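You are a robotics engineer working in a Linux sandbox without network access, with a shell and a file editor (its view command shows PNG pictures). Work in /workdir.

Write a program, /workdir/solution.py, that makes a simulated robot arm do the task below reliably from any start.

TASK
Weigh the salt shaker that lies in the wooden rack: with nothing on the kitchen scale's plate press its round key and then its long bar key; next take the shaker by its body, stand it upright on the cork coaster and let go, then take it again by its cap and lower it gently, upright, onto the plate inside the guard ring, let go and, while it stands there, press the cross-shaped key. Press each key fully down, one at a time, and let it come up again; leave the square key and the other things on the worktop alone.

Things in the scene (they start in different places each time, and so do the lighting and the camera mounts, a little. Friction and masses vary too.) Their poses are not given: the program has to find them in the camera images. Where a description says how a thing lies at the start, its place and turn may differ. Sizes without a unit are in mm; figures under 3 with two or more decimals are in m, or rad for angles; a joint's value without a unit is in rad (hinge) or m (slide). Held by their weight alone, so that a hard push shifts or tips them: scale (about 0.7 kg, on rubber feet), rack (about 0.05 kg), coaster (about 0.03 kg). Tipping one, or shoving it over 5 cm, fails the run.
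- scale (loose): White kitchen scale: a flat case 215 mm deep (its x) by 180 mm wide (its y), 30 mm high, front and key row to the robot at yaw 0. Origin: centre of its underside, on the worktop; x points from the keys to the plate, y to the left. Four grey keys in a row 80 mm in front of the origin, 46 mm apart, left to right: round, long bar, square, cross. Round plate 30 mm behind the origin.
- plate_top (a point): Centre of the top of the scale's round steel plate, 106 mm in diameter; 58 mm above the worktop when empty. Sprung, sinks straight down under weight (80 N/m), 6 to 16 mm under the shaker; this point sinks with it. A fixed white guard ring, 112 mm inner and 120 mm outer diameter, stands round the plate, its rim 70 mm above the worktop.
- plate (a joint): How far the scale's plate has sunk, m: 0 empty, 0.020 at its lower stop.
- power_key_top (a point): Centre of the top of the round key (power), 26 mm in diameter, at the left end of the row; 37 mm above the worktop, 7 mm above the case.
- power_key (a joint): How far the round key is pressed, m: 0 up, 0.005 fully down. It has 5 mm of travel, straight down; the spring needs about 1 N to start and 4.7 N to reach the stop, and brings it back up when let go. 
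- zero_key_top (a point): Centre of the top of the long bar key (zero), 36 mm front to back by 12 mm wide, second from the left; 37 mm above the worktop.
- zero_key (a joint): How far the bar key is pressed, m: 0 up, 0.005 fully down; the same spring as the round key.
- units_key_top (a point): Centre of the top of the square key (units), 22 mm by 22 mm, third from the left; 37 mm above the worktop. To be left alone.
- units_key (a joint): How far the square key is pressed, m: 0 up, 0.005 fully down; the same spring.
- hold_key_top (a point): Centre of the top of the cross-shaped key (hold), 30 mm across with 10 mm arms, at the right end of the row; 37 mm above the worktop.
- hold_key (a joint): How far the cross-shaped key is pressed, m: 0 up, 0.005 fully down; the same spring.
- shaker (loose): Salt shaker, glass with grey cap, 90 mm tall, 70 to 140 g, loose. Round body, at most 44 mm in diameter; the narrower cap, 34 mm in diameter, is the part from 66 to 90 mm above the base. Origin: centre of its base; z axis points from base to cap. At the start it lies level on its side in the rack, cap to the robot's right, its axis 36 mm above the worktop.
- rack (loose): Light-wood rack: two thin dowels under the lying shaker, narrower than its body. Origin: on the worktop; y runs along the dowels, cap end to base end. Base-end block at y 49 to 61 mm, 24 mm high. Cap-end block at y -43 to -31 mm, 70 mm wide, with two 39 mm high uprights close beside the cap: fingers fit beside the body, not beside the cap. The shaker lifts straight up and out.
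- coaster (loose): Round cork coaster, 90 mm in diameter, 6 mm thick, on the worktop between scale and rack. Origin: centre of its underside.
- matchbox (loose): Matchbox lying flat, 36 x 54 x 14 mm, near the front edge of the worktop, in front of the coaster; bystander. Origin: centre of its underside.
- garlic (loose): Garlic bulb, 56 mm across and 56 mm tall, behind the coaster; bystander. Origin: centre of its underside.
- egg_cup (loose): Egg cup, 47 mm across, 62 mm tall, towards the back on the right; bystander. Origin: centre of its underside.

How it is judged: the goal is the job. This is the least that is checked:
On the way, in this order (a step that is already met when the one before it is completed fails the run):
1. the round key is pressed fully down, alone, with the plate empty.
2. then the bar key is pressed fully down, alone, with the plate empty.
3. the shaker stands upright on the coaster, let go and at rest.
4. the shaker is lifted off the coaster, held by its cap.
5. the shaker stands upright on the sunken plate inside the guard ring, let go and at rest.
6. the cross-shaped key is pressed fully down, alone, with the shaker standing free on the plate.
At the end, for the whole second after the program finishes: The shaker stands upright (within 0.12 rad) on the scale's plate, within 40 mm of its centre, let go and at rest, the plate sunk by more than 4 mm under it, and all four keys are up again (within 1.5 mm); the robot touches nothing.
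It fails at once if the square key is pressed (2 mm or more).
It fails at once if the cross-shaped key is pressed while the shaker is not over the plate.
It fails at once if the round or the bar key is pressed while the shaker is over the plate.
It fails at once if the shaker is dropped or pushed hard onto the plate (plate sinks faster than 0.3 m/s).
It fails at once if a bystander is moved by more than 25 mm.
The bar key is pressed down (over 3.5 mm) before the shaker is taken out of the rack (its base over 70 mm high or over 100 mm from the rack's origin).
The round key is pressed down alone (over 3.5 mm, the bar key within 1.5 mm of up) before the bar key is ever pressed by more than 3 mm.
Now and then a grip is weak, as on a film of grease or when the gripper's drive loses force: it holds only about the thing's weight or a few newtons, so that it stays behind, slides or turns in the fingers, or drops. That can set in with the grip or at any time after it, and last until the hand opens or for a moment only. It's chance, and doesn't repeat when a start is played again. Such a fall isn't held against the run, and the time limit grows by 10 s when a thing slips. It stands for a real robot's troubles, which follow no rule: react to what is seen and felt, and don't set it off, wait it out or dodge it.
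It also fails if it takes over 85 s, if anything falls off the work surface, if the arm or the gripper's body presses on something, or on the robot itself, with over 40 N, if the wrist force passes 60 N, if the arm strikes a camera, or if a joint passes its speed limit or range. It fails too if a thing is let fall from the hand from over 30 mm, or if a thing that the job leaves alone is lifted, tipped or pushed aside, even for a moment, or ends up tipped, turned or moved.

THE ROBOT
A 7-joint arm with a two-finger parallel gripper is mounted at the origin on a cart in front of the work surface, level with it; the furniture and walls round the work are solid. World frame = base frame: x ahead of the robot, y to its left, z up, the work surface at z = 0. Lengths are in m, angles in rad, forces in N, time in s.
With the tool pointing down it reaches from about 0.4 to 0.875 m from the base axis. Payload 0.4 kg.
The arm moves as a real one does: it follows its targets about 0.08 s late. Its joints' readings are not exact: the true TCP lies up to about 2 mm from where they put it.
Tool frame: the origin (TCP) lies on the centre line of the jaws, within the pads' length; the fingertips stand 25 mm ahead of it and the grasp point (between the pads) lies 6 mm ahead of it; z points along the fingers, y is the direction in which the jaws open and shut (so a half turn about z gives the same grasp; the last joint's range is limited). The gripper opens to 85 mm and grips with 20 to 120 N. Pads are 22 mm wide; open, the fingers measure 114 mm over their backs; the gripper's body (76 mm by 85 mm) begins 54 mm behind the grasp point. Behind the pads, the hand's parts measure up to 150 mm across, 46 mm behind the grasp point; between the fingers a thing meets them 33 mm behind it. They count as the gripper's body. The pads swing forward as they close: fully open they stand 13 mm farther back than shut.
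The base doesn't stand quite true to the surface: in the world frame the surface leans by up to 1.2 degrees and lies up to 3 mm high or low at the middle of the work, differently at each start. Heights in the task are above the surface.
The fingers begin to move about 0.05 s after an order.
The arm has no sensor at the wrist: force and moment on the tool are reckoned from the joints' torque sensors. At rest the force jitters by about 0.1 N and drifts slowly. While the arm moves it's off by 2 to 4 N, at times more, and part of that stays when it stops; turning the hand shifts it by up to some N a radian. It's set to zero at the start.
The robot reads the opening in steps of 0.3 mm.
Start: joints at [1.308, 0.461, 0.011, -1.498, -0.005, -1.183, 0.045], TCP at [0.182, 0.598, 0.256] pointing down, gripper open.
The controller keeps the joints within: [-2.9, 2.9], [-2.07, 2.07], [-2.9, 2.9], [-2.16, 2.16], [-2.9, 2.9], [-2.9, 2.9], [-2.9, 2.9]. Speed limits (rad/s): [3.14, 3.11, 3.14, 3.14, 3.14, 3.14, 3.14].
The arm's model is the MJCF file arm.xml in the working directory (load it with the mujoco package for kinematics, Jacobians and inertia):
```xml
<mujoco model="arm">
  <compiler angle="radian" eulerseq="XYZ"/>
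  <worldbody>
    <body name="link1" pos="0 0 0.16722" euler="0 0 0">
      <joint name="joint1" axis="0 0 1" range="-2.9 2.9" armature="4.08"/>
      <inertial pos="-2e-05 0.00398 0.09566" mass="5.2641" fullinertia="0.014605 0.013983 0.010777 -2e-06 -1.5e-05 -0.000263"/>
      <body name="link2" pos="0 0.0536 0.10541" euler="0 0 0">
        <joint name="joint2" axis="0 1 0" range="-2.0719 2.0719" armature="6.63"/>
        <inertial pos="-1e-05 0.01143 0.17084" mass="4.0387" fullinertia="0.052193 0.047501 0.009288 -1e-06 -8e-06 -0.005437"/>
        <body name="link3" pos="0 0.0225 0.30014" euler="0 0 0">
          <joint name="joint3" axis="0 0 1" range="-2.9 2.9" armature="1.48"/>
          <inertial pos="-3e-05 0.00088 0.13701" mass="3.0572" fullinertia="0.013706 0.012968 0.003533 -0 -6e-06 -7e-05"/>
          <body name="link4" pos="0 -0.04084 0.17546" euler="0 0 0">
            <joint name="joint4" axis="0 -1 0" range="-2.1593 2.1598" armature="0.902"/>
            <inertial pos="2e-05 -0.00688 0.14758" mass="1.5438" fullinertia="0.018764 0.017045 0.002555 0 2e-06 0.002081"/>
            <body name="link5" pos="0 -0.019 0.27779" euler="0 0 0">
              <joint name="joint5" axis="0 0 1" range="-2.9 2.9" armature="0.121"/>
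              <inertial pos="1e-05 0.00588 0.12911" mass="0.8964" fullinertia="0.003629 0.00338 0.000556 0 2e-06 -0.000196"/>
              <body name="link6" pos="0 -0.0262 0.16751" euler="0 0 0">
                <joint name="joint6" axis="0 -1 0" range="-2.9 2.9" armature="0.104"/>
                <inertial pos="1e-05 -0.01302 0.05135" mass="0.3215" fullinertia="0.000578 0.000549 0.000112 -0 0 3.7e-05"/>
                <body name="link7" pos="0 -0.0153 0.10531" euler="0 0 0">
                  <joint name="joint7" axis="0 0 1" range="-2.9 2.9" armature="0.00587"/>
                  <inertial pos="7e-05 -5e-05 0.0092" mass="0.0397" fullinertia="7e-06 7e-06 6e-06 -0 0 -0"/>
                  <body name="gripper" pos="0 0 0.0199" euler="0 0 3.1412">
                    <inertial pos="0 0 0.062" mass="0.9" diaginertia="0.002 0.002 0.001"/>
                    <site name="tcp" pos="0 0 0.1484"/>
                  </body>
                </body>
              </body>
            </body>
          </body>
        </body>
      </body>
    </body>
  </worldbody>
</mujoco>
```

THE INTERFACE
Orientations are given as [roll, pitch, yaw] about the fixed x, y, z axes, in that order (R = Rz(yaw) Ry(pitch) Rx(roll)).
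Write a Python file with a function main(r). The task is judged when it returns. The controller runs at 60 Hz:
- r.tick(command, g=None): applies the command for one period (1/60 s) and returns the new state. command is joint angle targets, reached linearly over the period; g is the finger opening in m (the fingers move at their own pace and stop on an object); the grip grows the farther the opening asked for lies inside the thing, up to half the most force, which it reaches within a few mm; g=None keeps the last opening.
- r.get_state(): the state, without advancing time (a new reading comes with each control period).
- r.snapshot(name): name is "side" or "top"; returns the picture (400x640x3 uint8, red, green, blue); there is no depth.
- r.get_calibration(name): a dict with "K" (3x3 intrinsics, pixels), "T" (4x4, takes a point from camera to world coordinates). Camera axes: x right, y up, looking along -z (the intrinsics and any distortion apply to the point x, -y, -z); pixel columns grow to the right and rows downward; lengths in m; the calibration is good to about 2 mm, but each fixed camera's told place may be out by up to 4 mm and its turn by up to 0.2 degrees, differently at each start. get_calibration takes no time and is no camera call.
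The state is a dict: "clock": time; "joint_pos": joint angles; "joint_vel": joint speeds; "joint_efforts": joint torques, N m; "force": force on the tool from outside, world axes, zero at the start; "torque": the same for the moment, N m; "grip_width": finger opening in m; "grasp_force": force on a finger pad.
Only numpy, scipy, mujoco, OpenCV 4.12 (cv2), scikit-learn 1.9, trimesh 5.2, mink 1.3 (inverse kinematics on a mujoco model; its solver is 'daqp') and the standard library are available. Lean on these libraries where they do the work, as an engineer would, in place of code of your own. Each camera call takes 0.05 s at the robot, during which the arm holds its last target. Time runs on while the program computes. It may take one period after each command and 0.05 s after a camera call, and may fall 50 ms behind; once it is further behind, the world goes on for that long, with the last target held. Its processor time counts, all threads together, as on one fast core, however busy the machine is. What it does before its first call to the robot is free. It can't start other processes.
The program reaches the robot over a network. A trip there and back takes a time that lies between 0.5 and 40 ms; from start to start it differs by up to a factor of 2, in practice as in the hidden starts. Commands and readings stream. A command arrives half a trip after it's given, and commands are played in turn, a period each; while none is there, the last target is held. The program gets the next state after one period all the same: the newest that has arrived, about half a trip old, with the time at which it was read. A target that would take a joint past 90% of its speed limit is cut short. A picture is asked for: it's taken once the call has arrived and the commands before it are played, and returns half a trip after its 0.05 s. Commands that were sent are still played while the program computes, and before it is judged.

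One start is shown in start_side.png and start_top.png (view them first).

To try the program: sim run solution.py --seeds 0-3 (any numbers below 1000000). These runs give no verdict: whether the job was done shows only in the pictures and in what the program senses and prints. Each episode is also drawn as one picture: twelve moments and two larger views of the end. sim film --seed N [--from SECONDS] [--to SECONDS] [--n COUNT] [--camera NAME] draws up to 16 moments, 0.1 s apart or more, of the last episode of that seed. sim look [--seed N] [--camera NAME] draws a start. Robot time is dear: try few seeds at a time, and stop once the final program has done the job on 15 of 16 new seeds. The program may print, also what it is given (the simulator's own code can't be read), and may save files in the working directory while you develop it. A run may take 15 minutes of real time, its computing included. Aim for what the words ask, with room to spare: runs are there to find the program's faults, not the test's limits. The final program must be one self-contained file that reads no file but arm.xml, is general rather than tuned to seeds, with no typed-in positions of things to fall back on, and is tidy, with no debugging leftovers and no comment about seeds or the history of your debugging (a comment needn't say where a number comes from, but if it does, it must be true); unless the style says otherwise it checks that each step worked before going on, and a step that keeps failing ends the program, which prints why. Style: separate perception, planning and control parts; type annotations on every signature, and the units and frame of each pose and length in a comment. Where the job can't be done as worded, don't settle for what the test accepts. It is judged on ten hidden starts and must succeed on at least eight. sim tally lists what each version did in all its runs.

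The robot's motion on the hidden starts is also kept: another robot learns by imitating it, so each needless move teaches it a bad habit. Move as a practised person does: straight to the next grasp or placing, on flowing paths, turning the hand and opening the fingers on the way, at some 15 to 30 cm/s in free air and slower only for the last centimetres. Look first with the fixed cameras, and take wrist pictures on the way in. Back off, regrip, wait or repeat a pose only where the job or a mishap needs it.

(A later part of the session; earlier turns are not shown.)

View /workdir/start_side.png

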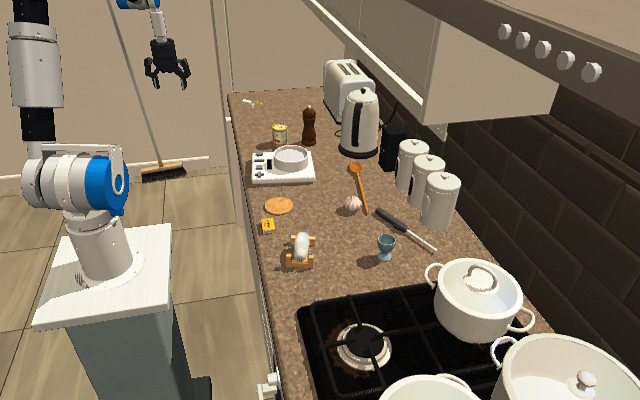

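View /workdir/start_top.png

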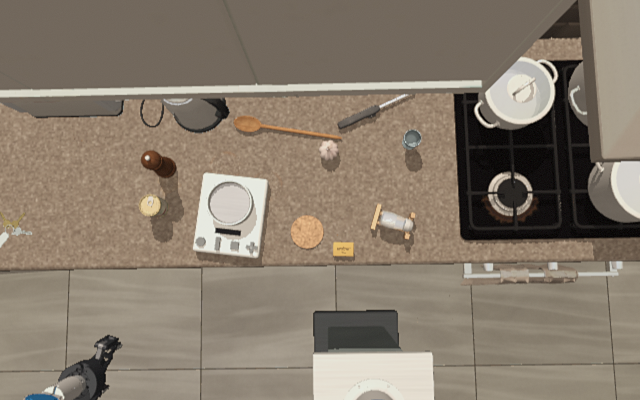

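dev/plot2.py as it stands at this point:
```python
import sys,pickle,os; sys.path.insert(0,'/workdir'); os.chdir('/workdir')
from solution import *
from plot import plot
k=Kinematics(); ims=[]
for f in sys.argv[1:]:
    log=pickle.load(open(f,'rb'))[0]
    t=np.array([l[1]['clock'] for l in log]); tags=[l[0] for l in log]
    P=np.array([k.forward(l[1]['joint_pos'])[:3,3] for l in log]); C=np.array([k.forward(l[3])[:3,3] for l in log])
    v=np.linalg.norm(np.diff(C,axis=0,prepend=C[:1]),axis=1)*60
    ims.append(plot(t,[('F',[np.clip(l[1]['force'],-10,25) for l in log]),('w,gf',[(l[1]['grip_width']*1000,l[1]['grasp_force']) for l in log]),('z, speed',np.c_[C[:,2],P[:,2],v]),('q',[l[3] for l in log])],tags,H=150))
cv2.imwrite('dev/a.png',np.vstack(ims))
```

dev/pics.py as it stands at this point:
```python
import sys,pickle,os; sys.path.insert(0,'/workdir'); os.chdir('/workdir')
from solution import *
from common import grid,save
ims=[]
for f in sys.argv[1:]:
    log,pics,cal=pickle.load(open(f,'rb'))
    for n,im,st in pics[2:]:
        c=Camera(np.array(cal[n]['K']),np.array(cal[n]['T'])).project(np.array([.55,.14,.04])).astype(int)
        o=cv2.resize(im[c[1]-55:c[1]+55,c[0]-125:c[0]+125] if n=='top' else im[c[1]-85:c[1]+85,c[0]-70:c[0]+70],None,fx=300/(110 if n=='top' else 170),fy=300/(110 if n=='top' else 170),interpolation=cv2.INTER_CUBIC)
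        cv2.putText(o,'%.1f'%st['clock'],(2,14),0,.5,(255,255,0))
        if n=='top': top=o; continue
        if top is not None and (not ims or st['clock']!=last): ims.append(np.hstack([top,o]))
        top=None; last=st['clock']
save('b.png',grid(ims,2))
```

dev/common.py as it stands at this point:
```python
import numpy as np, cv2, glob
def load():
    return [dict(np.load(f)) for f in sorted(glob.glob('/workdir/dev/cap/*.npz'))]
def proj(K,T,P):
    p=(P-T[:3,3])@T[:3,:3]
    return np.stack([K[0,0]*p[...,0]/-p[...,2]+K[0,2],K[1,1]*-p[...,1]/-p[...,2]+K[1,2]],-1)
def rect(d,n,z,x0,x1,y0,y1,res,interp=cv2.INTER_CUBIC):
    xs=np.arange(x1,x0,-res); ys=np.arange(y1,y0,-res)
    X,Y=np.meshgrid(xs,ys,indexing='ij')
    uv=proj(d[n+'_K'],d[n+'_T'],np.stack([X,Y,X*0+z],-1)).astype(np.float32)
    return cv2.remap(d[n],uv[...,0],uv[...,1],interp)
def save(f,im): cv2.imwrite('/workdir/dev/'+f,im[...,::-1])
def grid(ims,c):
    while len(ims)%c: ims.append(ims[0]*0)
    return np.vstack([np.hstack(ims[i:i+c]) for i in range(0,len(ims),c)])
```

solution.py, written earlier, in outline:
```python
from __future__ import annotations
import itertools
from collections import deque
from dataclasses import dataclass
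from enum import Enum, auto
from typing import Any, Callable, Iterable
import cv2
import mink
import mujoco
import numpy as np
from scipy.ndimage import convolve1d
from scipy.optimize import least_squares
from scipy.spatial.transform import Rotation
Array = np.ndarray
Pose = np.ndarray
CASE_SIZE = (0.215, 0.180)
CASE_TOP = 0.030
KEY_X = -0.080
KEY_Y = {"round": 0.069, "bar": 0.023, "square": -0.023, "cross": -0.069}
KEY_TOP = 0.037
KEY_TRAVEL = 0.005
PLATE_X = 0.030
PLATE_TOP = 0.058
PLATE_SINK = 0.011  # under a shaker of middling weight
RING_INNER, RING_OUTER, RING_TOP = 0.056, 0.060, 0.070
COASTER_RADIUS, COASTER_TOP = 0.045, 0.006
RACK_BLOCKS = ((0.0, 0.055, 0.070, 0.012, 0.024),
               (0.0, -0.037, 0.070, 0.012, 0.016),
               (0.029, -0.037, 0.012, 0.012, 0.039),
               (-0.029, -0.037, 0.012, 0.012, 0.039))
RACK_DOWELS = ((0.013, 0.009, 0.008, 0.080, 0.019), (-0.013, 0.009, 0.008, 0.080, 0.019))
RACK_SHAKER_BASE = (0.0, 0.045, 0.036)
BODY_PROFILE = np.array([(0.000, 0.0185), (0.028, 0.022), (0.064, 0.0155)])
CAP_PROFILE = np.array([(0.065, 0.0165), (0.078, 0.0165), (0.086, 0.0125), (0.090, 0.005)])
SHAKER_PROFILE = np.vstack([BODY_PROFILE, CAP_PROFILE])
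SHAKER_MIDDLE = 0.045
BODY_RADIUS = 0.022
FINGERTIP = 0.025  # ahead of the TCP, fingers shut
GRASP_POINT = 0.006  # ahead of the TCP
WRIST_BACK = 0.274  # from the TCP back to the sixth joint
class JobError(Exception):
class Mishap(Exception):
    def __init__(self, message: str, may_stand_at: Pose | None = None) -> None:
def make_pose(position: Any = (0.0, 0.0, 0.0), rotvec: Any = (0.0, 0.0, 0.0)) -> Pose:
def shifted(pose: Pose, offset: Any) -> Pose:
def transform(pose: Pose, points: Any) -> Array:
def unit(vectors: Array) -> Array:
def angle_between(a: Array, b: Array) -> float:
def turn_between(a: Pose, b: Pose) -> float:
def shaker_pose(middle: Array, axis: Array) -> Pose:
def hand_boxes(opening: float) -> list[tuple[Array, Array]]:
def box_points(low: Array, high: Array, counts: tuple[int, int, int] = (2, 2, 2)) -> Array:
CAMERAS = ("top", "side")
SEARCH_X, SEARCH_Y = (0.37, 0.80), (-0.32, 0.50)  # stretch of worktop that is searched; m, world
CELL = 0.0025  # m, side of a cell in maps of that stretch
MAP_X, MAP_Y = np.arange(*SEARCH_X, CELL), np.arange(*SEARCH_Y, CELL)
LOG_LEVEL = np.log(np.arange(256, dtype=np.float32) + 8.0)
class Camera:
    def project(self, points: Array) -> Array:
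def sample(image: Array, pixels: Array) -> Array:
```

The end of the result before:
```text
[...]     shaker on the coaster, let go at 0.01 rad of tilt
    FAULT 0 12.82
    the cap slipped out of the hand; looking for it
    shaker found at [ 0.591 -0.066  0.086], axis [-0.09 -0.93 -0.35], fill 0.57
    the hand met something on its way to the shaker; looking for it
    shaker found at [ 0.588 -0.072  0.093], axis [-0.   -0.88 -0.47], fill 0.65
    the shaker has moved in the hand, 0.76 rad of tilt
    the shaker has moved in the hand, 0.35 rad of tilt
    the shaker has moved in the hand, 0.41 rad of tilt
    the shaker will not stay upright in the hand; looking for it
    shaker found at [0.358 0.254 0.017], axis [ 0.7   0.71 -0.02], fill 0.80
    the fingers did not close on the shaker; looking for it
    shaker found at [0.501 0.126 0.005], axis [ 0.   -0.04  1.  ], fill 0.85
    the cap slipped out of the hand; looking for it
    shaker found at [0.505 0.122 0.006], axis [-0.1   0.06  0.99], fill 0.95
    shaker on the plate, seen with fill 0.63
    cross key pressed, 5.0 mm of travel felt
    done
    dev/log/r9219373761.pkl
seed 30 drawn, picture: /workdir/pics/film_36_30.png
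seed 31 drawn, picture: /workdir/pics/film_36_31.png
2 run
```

```bash
cd /workdir; python dev/plot2.py dev/log/r9218935561.pkl dev/log/r9219373761.pkl; python dev/pics.py dev/log/r9218511483.pkl dev/log/r9218935561.pkl; cp dev/b.png dev/c.png; python dev/pics.py dev/log/r9219373761.pkl
```

View /workdir/dev/c.png

View /workdir/dev/b.png

View /workdir/dev/a.png

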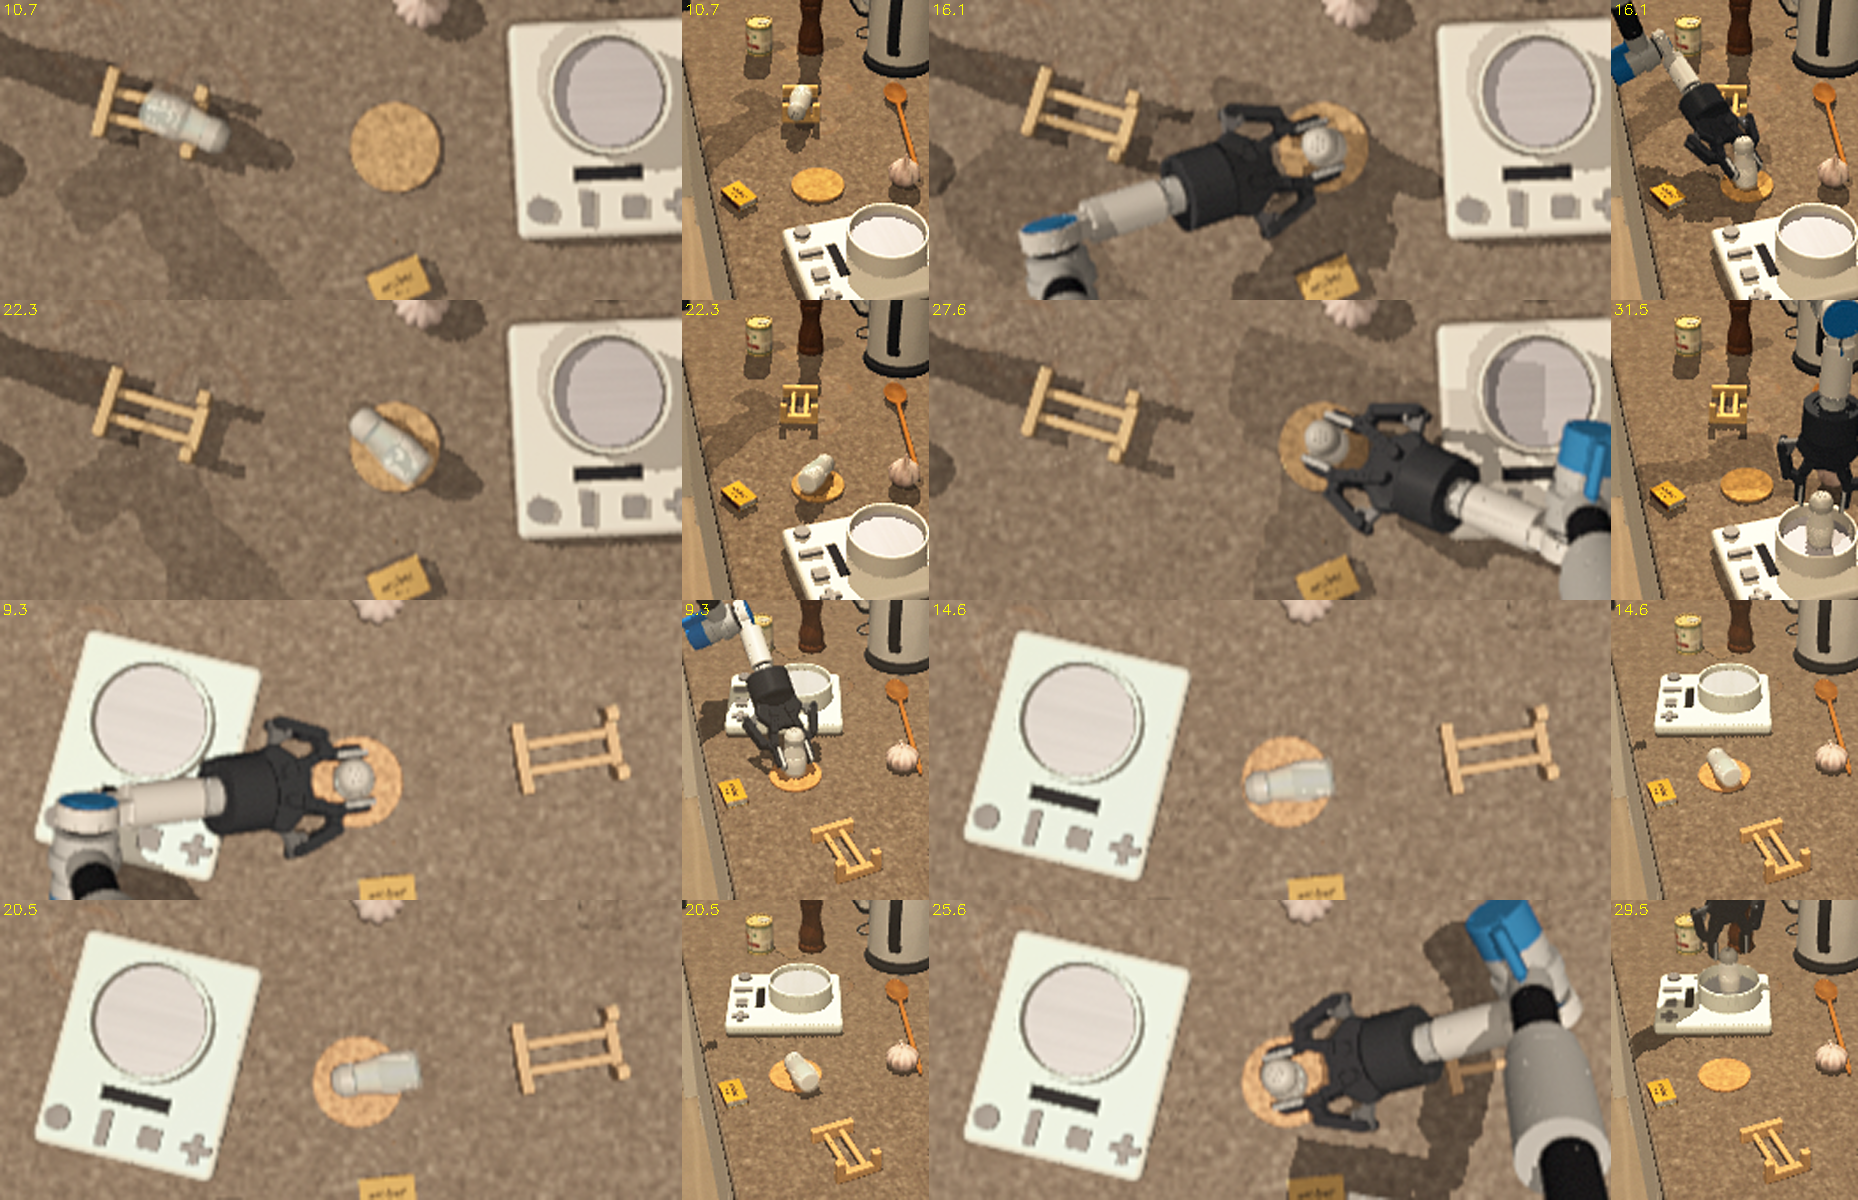

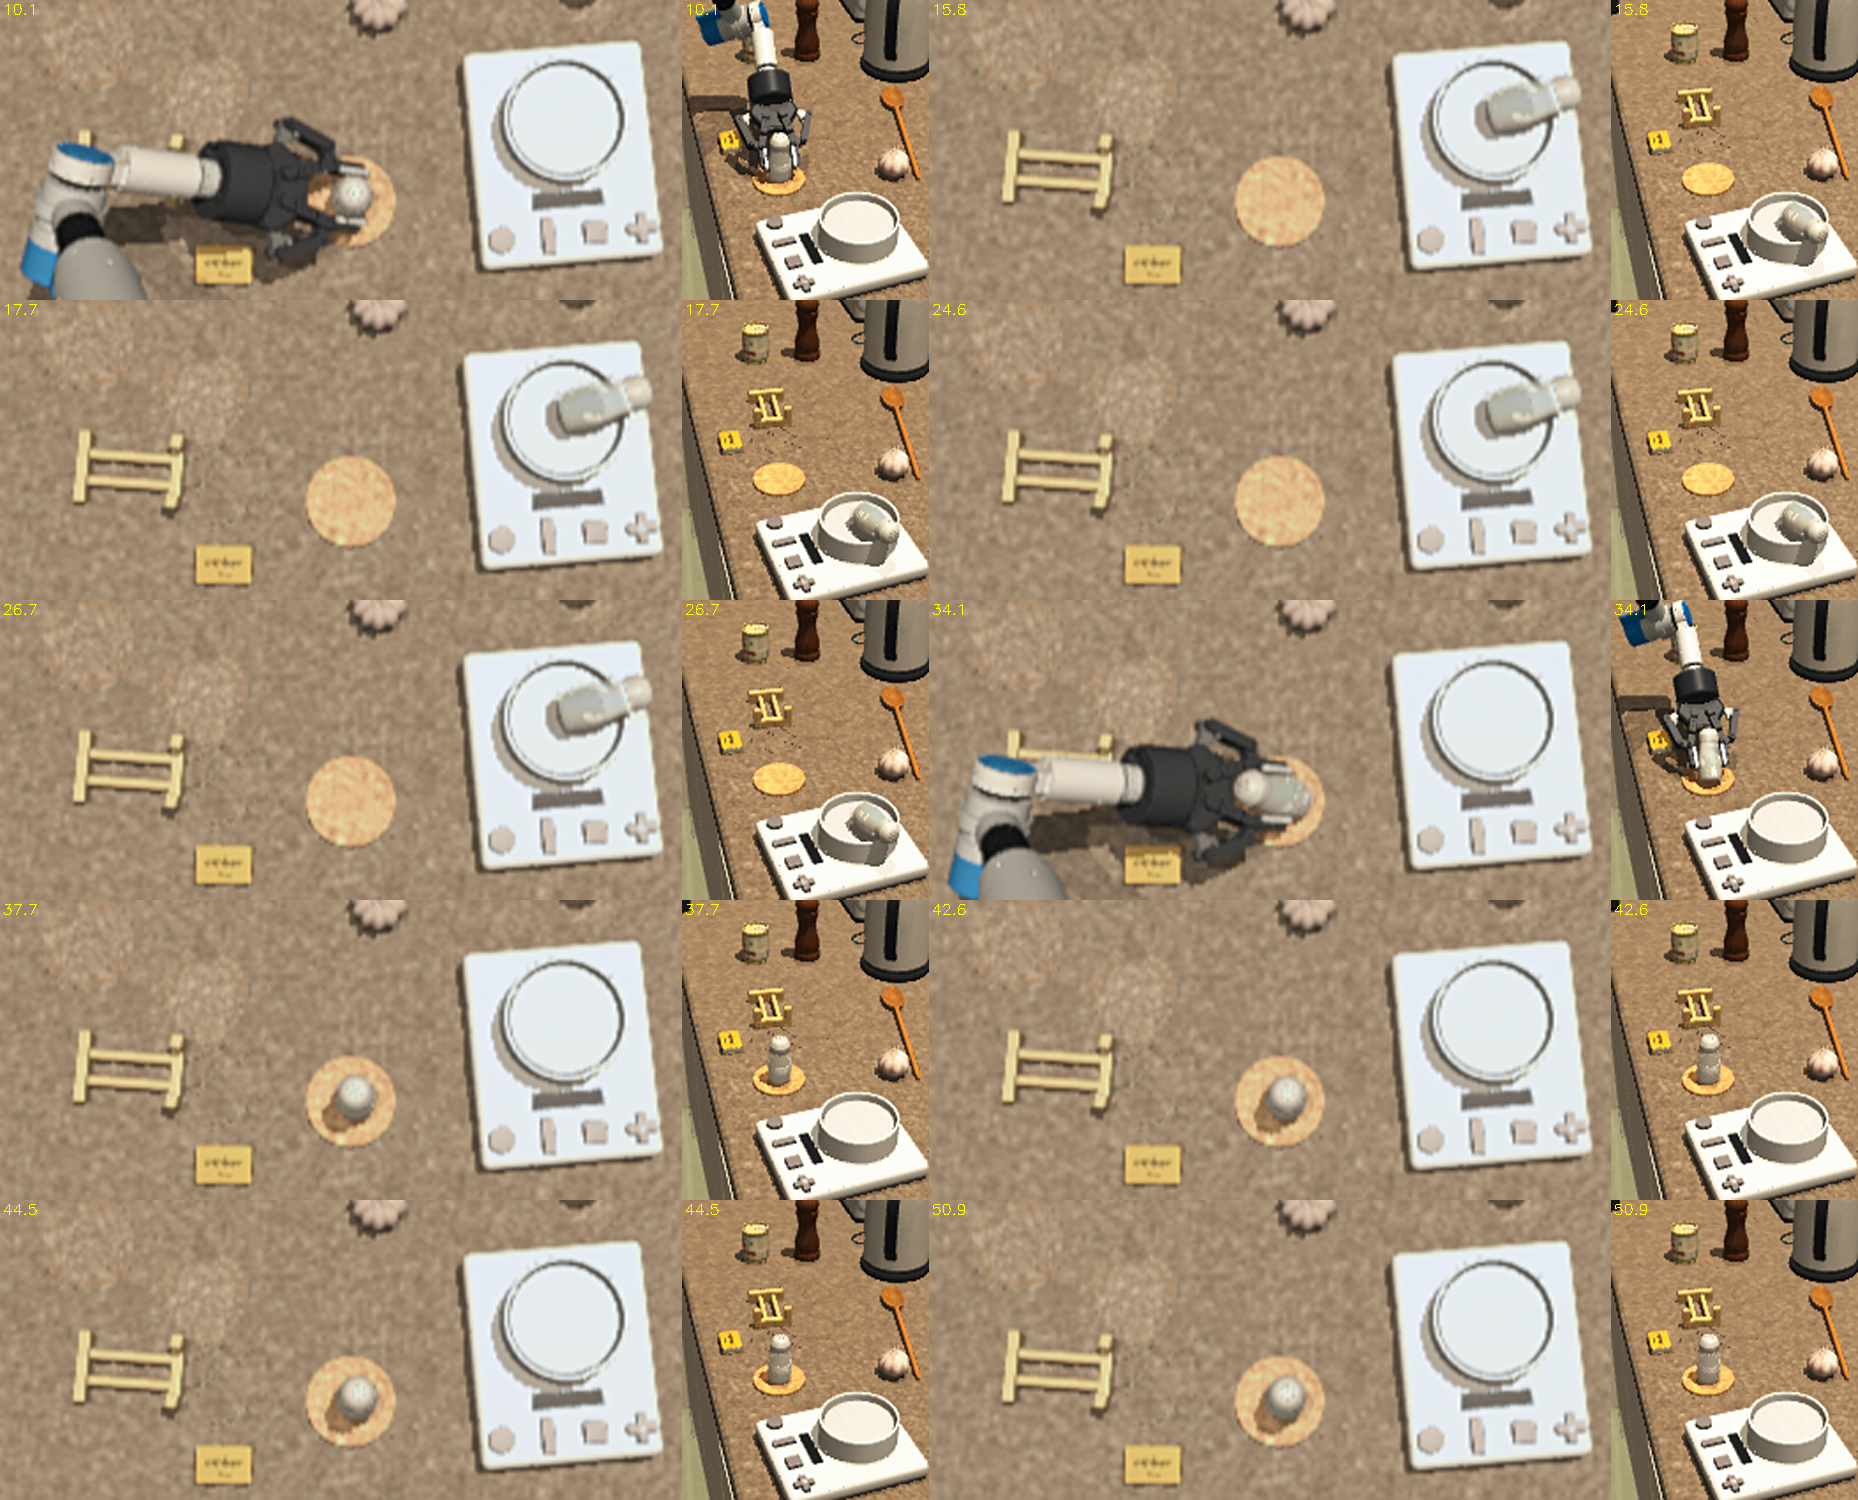

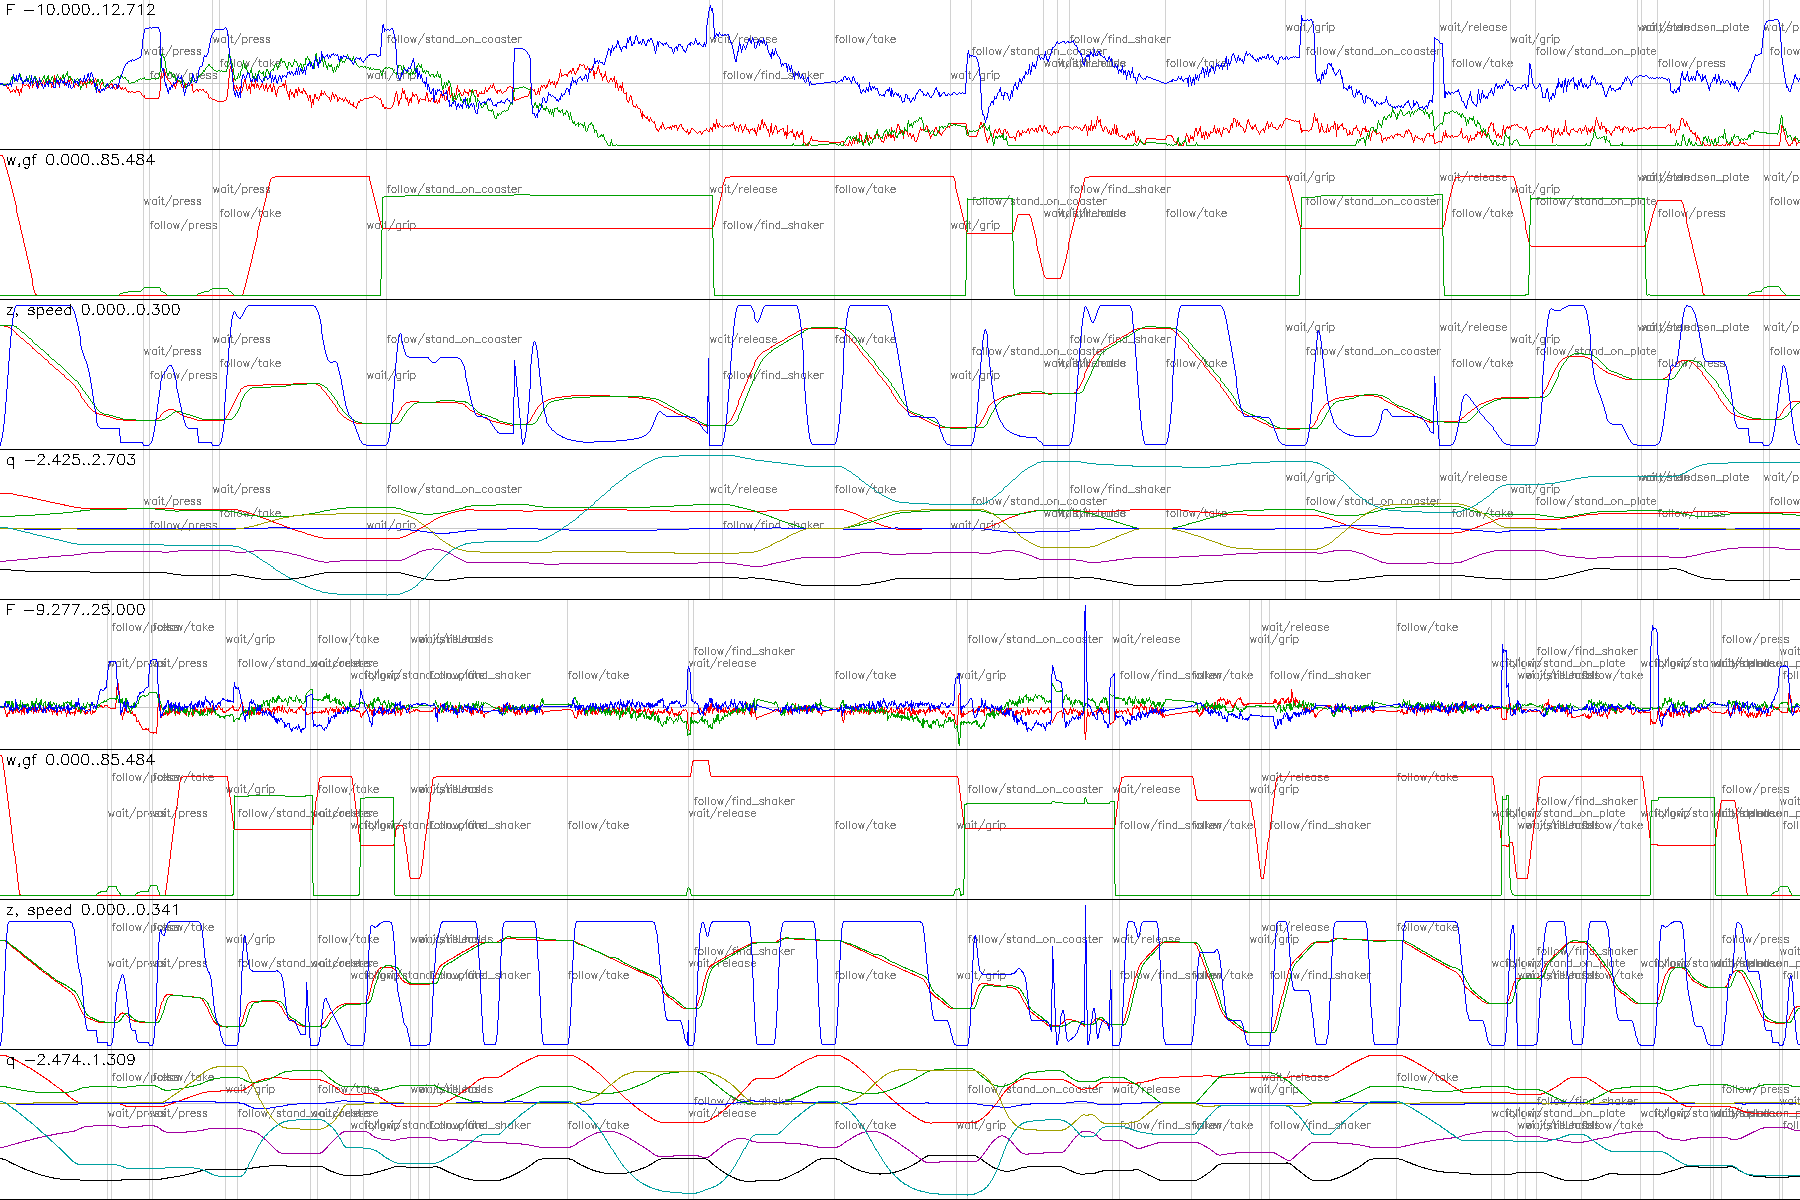

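```bash
cd /workdir; cat > dev/replay.py <<'E'
"""Re-run in_hand / anywhere on logged pictures."""
import sys,pickle,os; sys.path.insert(0,'/workdir'); os.chdir('/workdir')
from solution import *
from common import grid,save
np.set_printoptions(precision=3,suppress=True,linewidth=200)
k=Kinematics(); ims=[]; mode=sys.argv[1]
for f in sys.argv[2:]:
    log,pics,cal=pickle.load(open(f,'rb'))
    told={n:Camera(np.array(cal[n]['K']),np.array(cal[n]['T'])) for n in CAMERAS}
    s=Survey({n:View(im,told[n]) for n,im,_ in pics[:2]})
    for i in range(1,len(log)):
        if log[i-1][0]=='wait/press' and log[i][0]!='wait/press' and len(s.touches)<2: s.add_touch(transform(k.forward(log[i-1][1]['joint_pos']),(0,0,FINGERTIP)),.032,.001)
    H=HeightMap(s); groups={}
    for n,im,st in pics[2:]: groups.setdefault(st['clock'],[st,{}])[1][n]=im
    for st,d in groups.values():
        hand=k.forward(st['joint_pos']); held=st['grip_width']<.045 and st['grasp_force']>1
        if (mode=='hand')!=held or (not held and len(d)<2): continue
        F=ShakerFinder(s,{n:View(d[n],told[n]) for n in d},hand,st['grip_width'])
        if held:
            e=s.worktop.copy(); p=transform(hand,(0,0,.008)); e[:3,3]=p-s.up*(s.height_of(p)-COASTER_TOP); ih=np.linalg.inv(hand)@e
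            sh=hand@F.in_hand(ih,COASTER_TOP)
        else: sh=e=F.anywhere(H)
        m=transform(sh,[(0,0,.045)])
        print(len(ims)//4,f[-10:-4],'%.1f'%st['clock'],list(d),'mid',m[0],'axis',sh[:3,2],'tilt %.2f'%angle_between(sh[:3,2],s.up),'fill %.2f exp %.2f'%(F.fill(sh),F.fill(e)))
        for n in CAMERAS:
            if n not in d: ims+=[np.zeros((150,150,3),np.uint8)]*2; continue
            c=s.cameras[n].project(m)[0].astype(int); h=25
            for v in (d[n],cv2.cvtColor((F.votes[n]*127+128).astype(np.uint8),cv2.COLOR_GRAY2RGB)):
                o=cv2.resize(v[c[1]-h:c[1]+h,c[0]-h:c[0]+h],None,fx=3,fy=3,interpolation=0)
                if v is not d[n]: cv2.polylines(o,[((x[0]-(c-h)+.5)*3).astype(np.int32) for x,_ in F._silhouettes(s.cameras[n],m,sh[None,:3,2])][:2],True,(255,0,0))
                ims.append(o)
save(mode+'.png',grid(ims,12))
E
python dev/replay.py hand dev/log/r*.pkl; python dev/replay.py free dev/log/r*.pkl
```

View /workdir/dev/hand.png

View /workdir/dev/free.png

```text
0 511483 16.1 ['top', 'side'] mid [0.556 0.091 0.055] axis [0.004 0.015 1.   ] tilt 0.01 fill 0.70 exp 0.62
1 511483 27.6 ['top'] mid [0.559 0.088 0.054] axis [0.014 0.021 1.   ] tilt 0.02 fill 0.85 exp 0.84
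2 672841 15.7 ['top', 'side'] mid [0.533 0.136 0.054] axis [0.021 0.046 0.999] tilt 0.06 fill 0.82 exp 0.77
3 680094 15.7 ['top'] mid [0.533 0.136 0.055] axis [-0.007 -0.013  1.   ] tilt 0.02 fill 0.82 exp 0.47
4 875597 9.4 ['top', 'side'] mid [0.576 0.099 0.056] axis [ 0.026 -0.067  0.997] tilt 0.07 fill 0.73 exp 0.64
5 875597 20.0 ['top', 'side'] mid [0.577 0.095 0.053] axis [0.023 0.036 0.999] tilt 0.04 fill 0.82 exp 0.81
6 935561 9.3 ['top', 'side'] mid [0.525 0.127 0.053] axis [ 0.064 -0.379 -0.923] tilt 2.76 fill 0.84 exp 0.66
7 935561 25.6 ['top'] mid [0.524 0.129 0.051] axis [-0.002  0.021  1.   ] tilt 0.01 fill 0.83 exp 0.81
8 136758 8.8 ['top', 'side'] mid [0.509 0.164 0.053] axis [-0.032 -0.091  0.995] tilt 0.11 fill 0.83 exp 0.65
9 136758 12.6 ['side'] mid [0.535 0.37  0.076] axis [-0.105 -0.364  0.926] tilt 0.40 fill 0.66 exp 0.18
10 373761 10.1 ['top', 'side'] mid [0.502 0.129 0.051] axis [ 0.004 -0.005  1.   ] tilt 0.00 fill 0.77 exp 0.76
11 373761 34.1 ['top', 'side'] mid [0.503 0.139 0.069] axis [0.006 0.662 0.749] tilt 0.73 fill 0.94 exp 0.88
12 373761 35.2 ['side'] mid [0.505 0.131 0.054] axis [ 0.001 -0.3    0.954] tilt 0.30 fill 1.04 exp 0.70
13 373761 36.0 ['side'] mid [0.502 0.135 0.053] axis [0.007 0.42  0.908] tilt 0.44 fill 1.12 exp 0.86
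0 511483 10.7 ['top', 'side'] mid [0.573 0.293 0.032] axis [-0.344 -0.928 -0.141] tilt 1.72 fill 0.95 exp 0.95
1 511483 22.3 ['top', 'side'] mid [0.561 0.096 0.03 ] axis [ 0.645  0.761 -0.064] tilt 1.63 fill 0.92 exp 0.92
2 672841 10.4 ['top', 'side'] mid [0.53  0.298 0.041] axis [-0.331 -0.943  0.022] tilt 1.54 fill 0.95 exp 0.95
3 680094 9.8 ['top', 'side'] mid [ 0.548 -0.051  0.035] axis [ 0.985  0.15  -0.089] tilt 1.66 fill 0.98 exp 0.98
4 875597 14.5 ['top', 'side'] mid [0.56  0.1   0.032] axis [-0.419 -0.907 -0.049] tilt 1.62 fill 0.99 exp 0.99
5 935561 14.6 ['top', 'side'] mid [0.523 0.122 0.026] axis [-0.214  0.976 -0.051] tilt 1.61 fill 0.87 exp 0.87
6 935561 20.5 ['top', 'side'] mid [0.529 0.107 0.028] axis [-0.214  0.977 -0.009] tilt 1.57 fill 0.91 exp 0.91
7 136758 14.0 ['top', 'side'] mid [0.536 0.364 0.084] axis [-0.232  0.379  0.896] tilt 0.45 fill 0.72 exp 0.72
8 136758 16.1 ['top', 'side'] mid [0.538 0.363 0.088] axis [-0.078  0.284  0.956] tilt 0.29 fill 0.83 exp 0.83
9 373761 15.8 ['top', 'side'] mid [ 0.588 -0.112  0.073] axis [-0.012 -0.9   -0.436] tilt 2.01 fill 0.73 exp 0.73
10 373761 17.7 ['top', 'side'] mid [ 0.589 -0.111  0.072] axis [-0.005 -0.876 -0.482] tilt 2.07 fill 0.62 exp 0.62
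11 373761 24.6 ['top', 'side'] mid [ 0.588 -0.112  0.072] axis [-0.016 -0.899 -0.437] tilt 2.01 fill 0.72 exp 0.72
12 373761 26.7 ['top', 'side'] mid [ 0.588 -0.111  0.072] axis [-0.027 -0.883 -0.468] tilt 2.05 fill 0.64 exp 0.64
13 373761 37.7 ['top', 'side'] mid [0.5   0.124 0.051] axis [-0.097  0.037  0.995] tilt 0.11 fill 0.93 exp 0.93
14 373761 42.6 ['top', 'side'] mid [0.385 0.274 0.024] axis [-0.92  -0.389 -0.05 ] tilt 1.62 fill 0.66 exp 0.66
15 373761 44.5 ['top', 'side'] mid [0.501 0.124 0.051] axis [-0.067  0.095  0.993] tilt 0.13 fill 0.86 exp 0.86
16 373761 50.9 ['top', 'side'] mid [0.39  0.279 0.023] axis [ 0.705  0.709 -0.017] tilt 1.59 fill 0.83 exp 0.83
```

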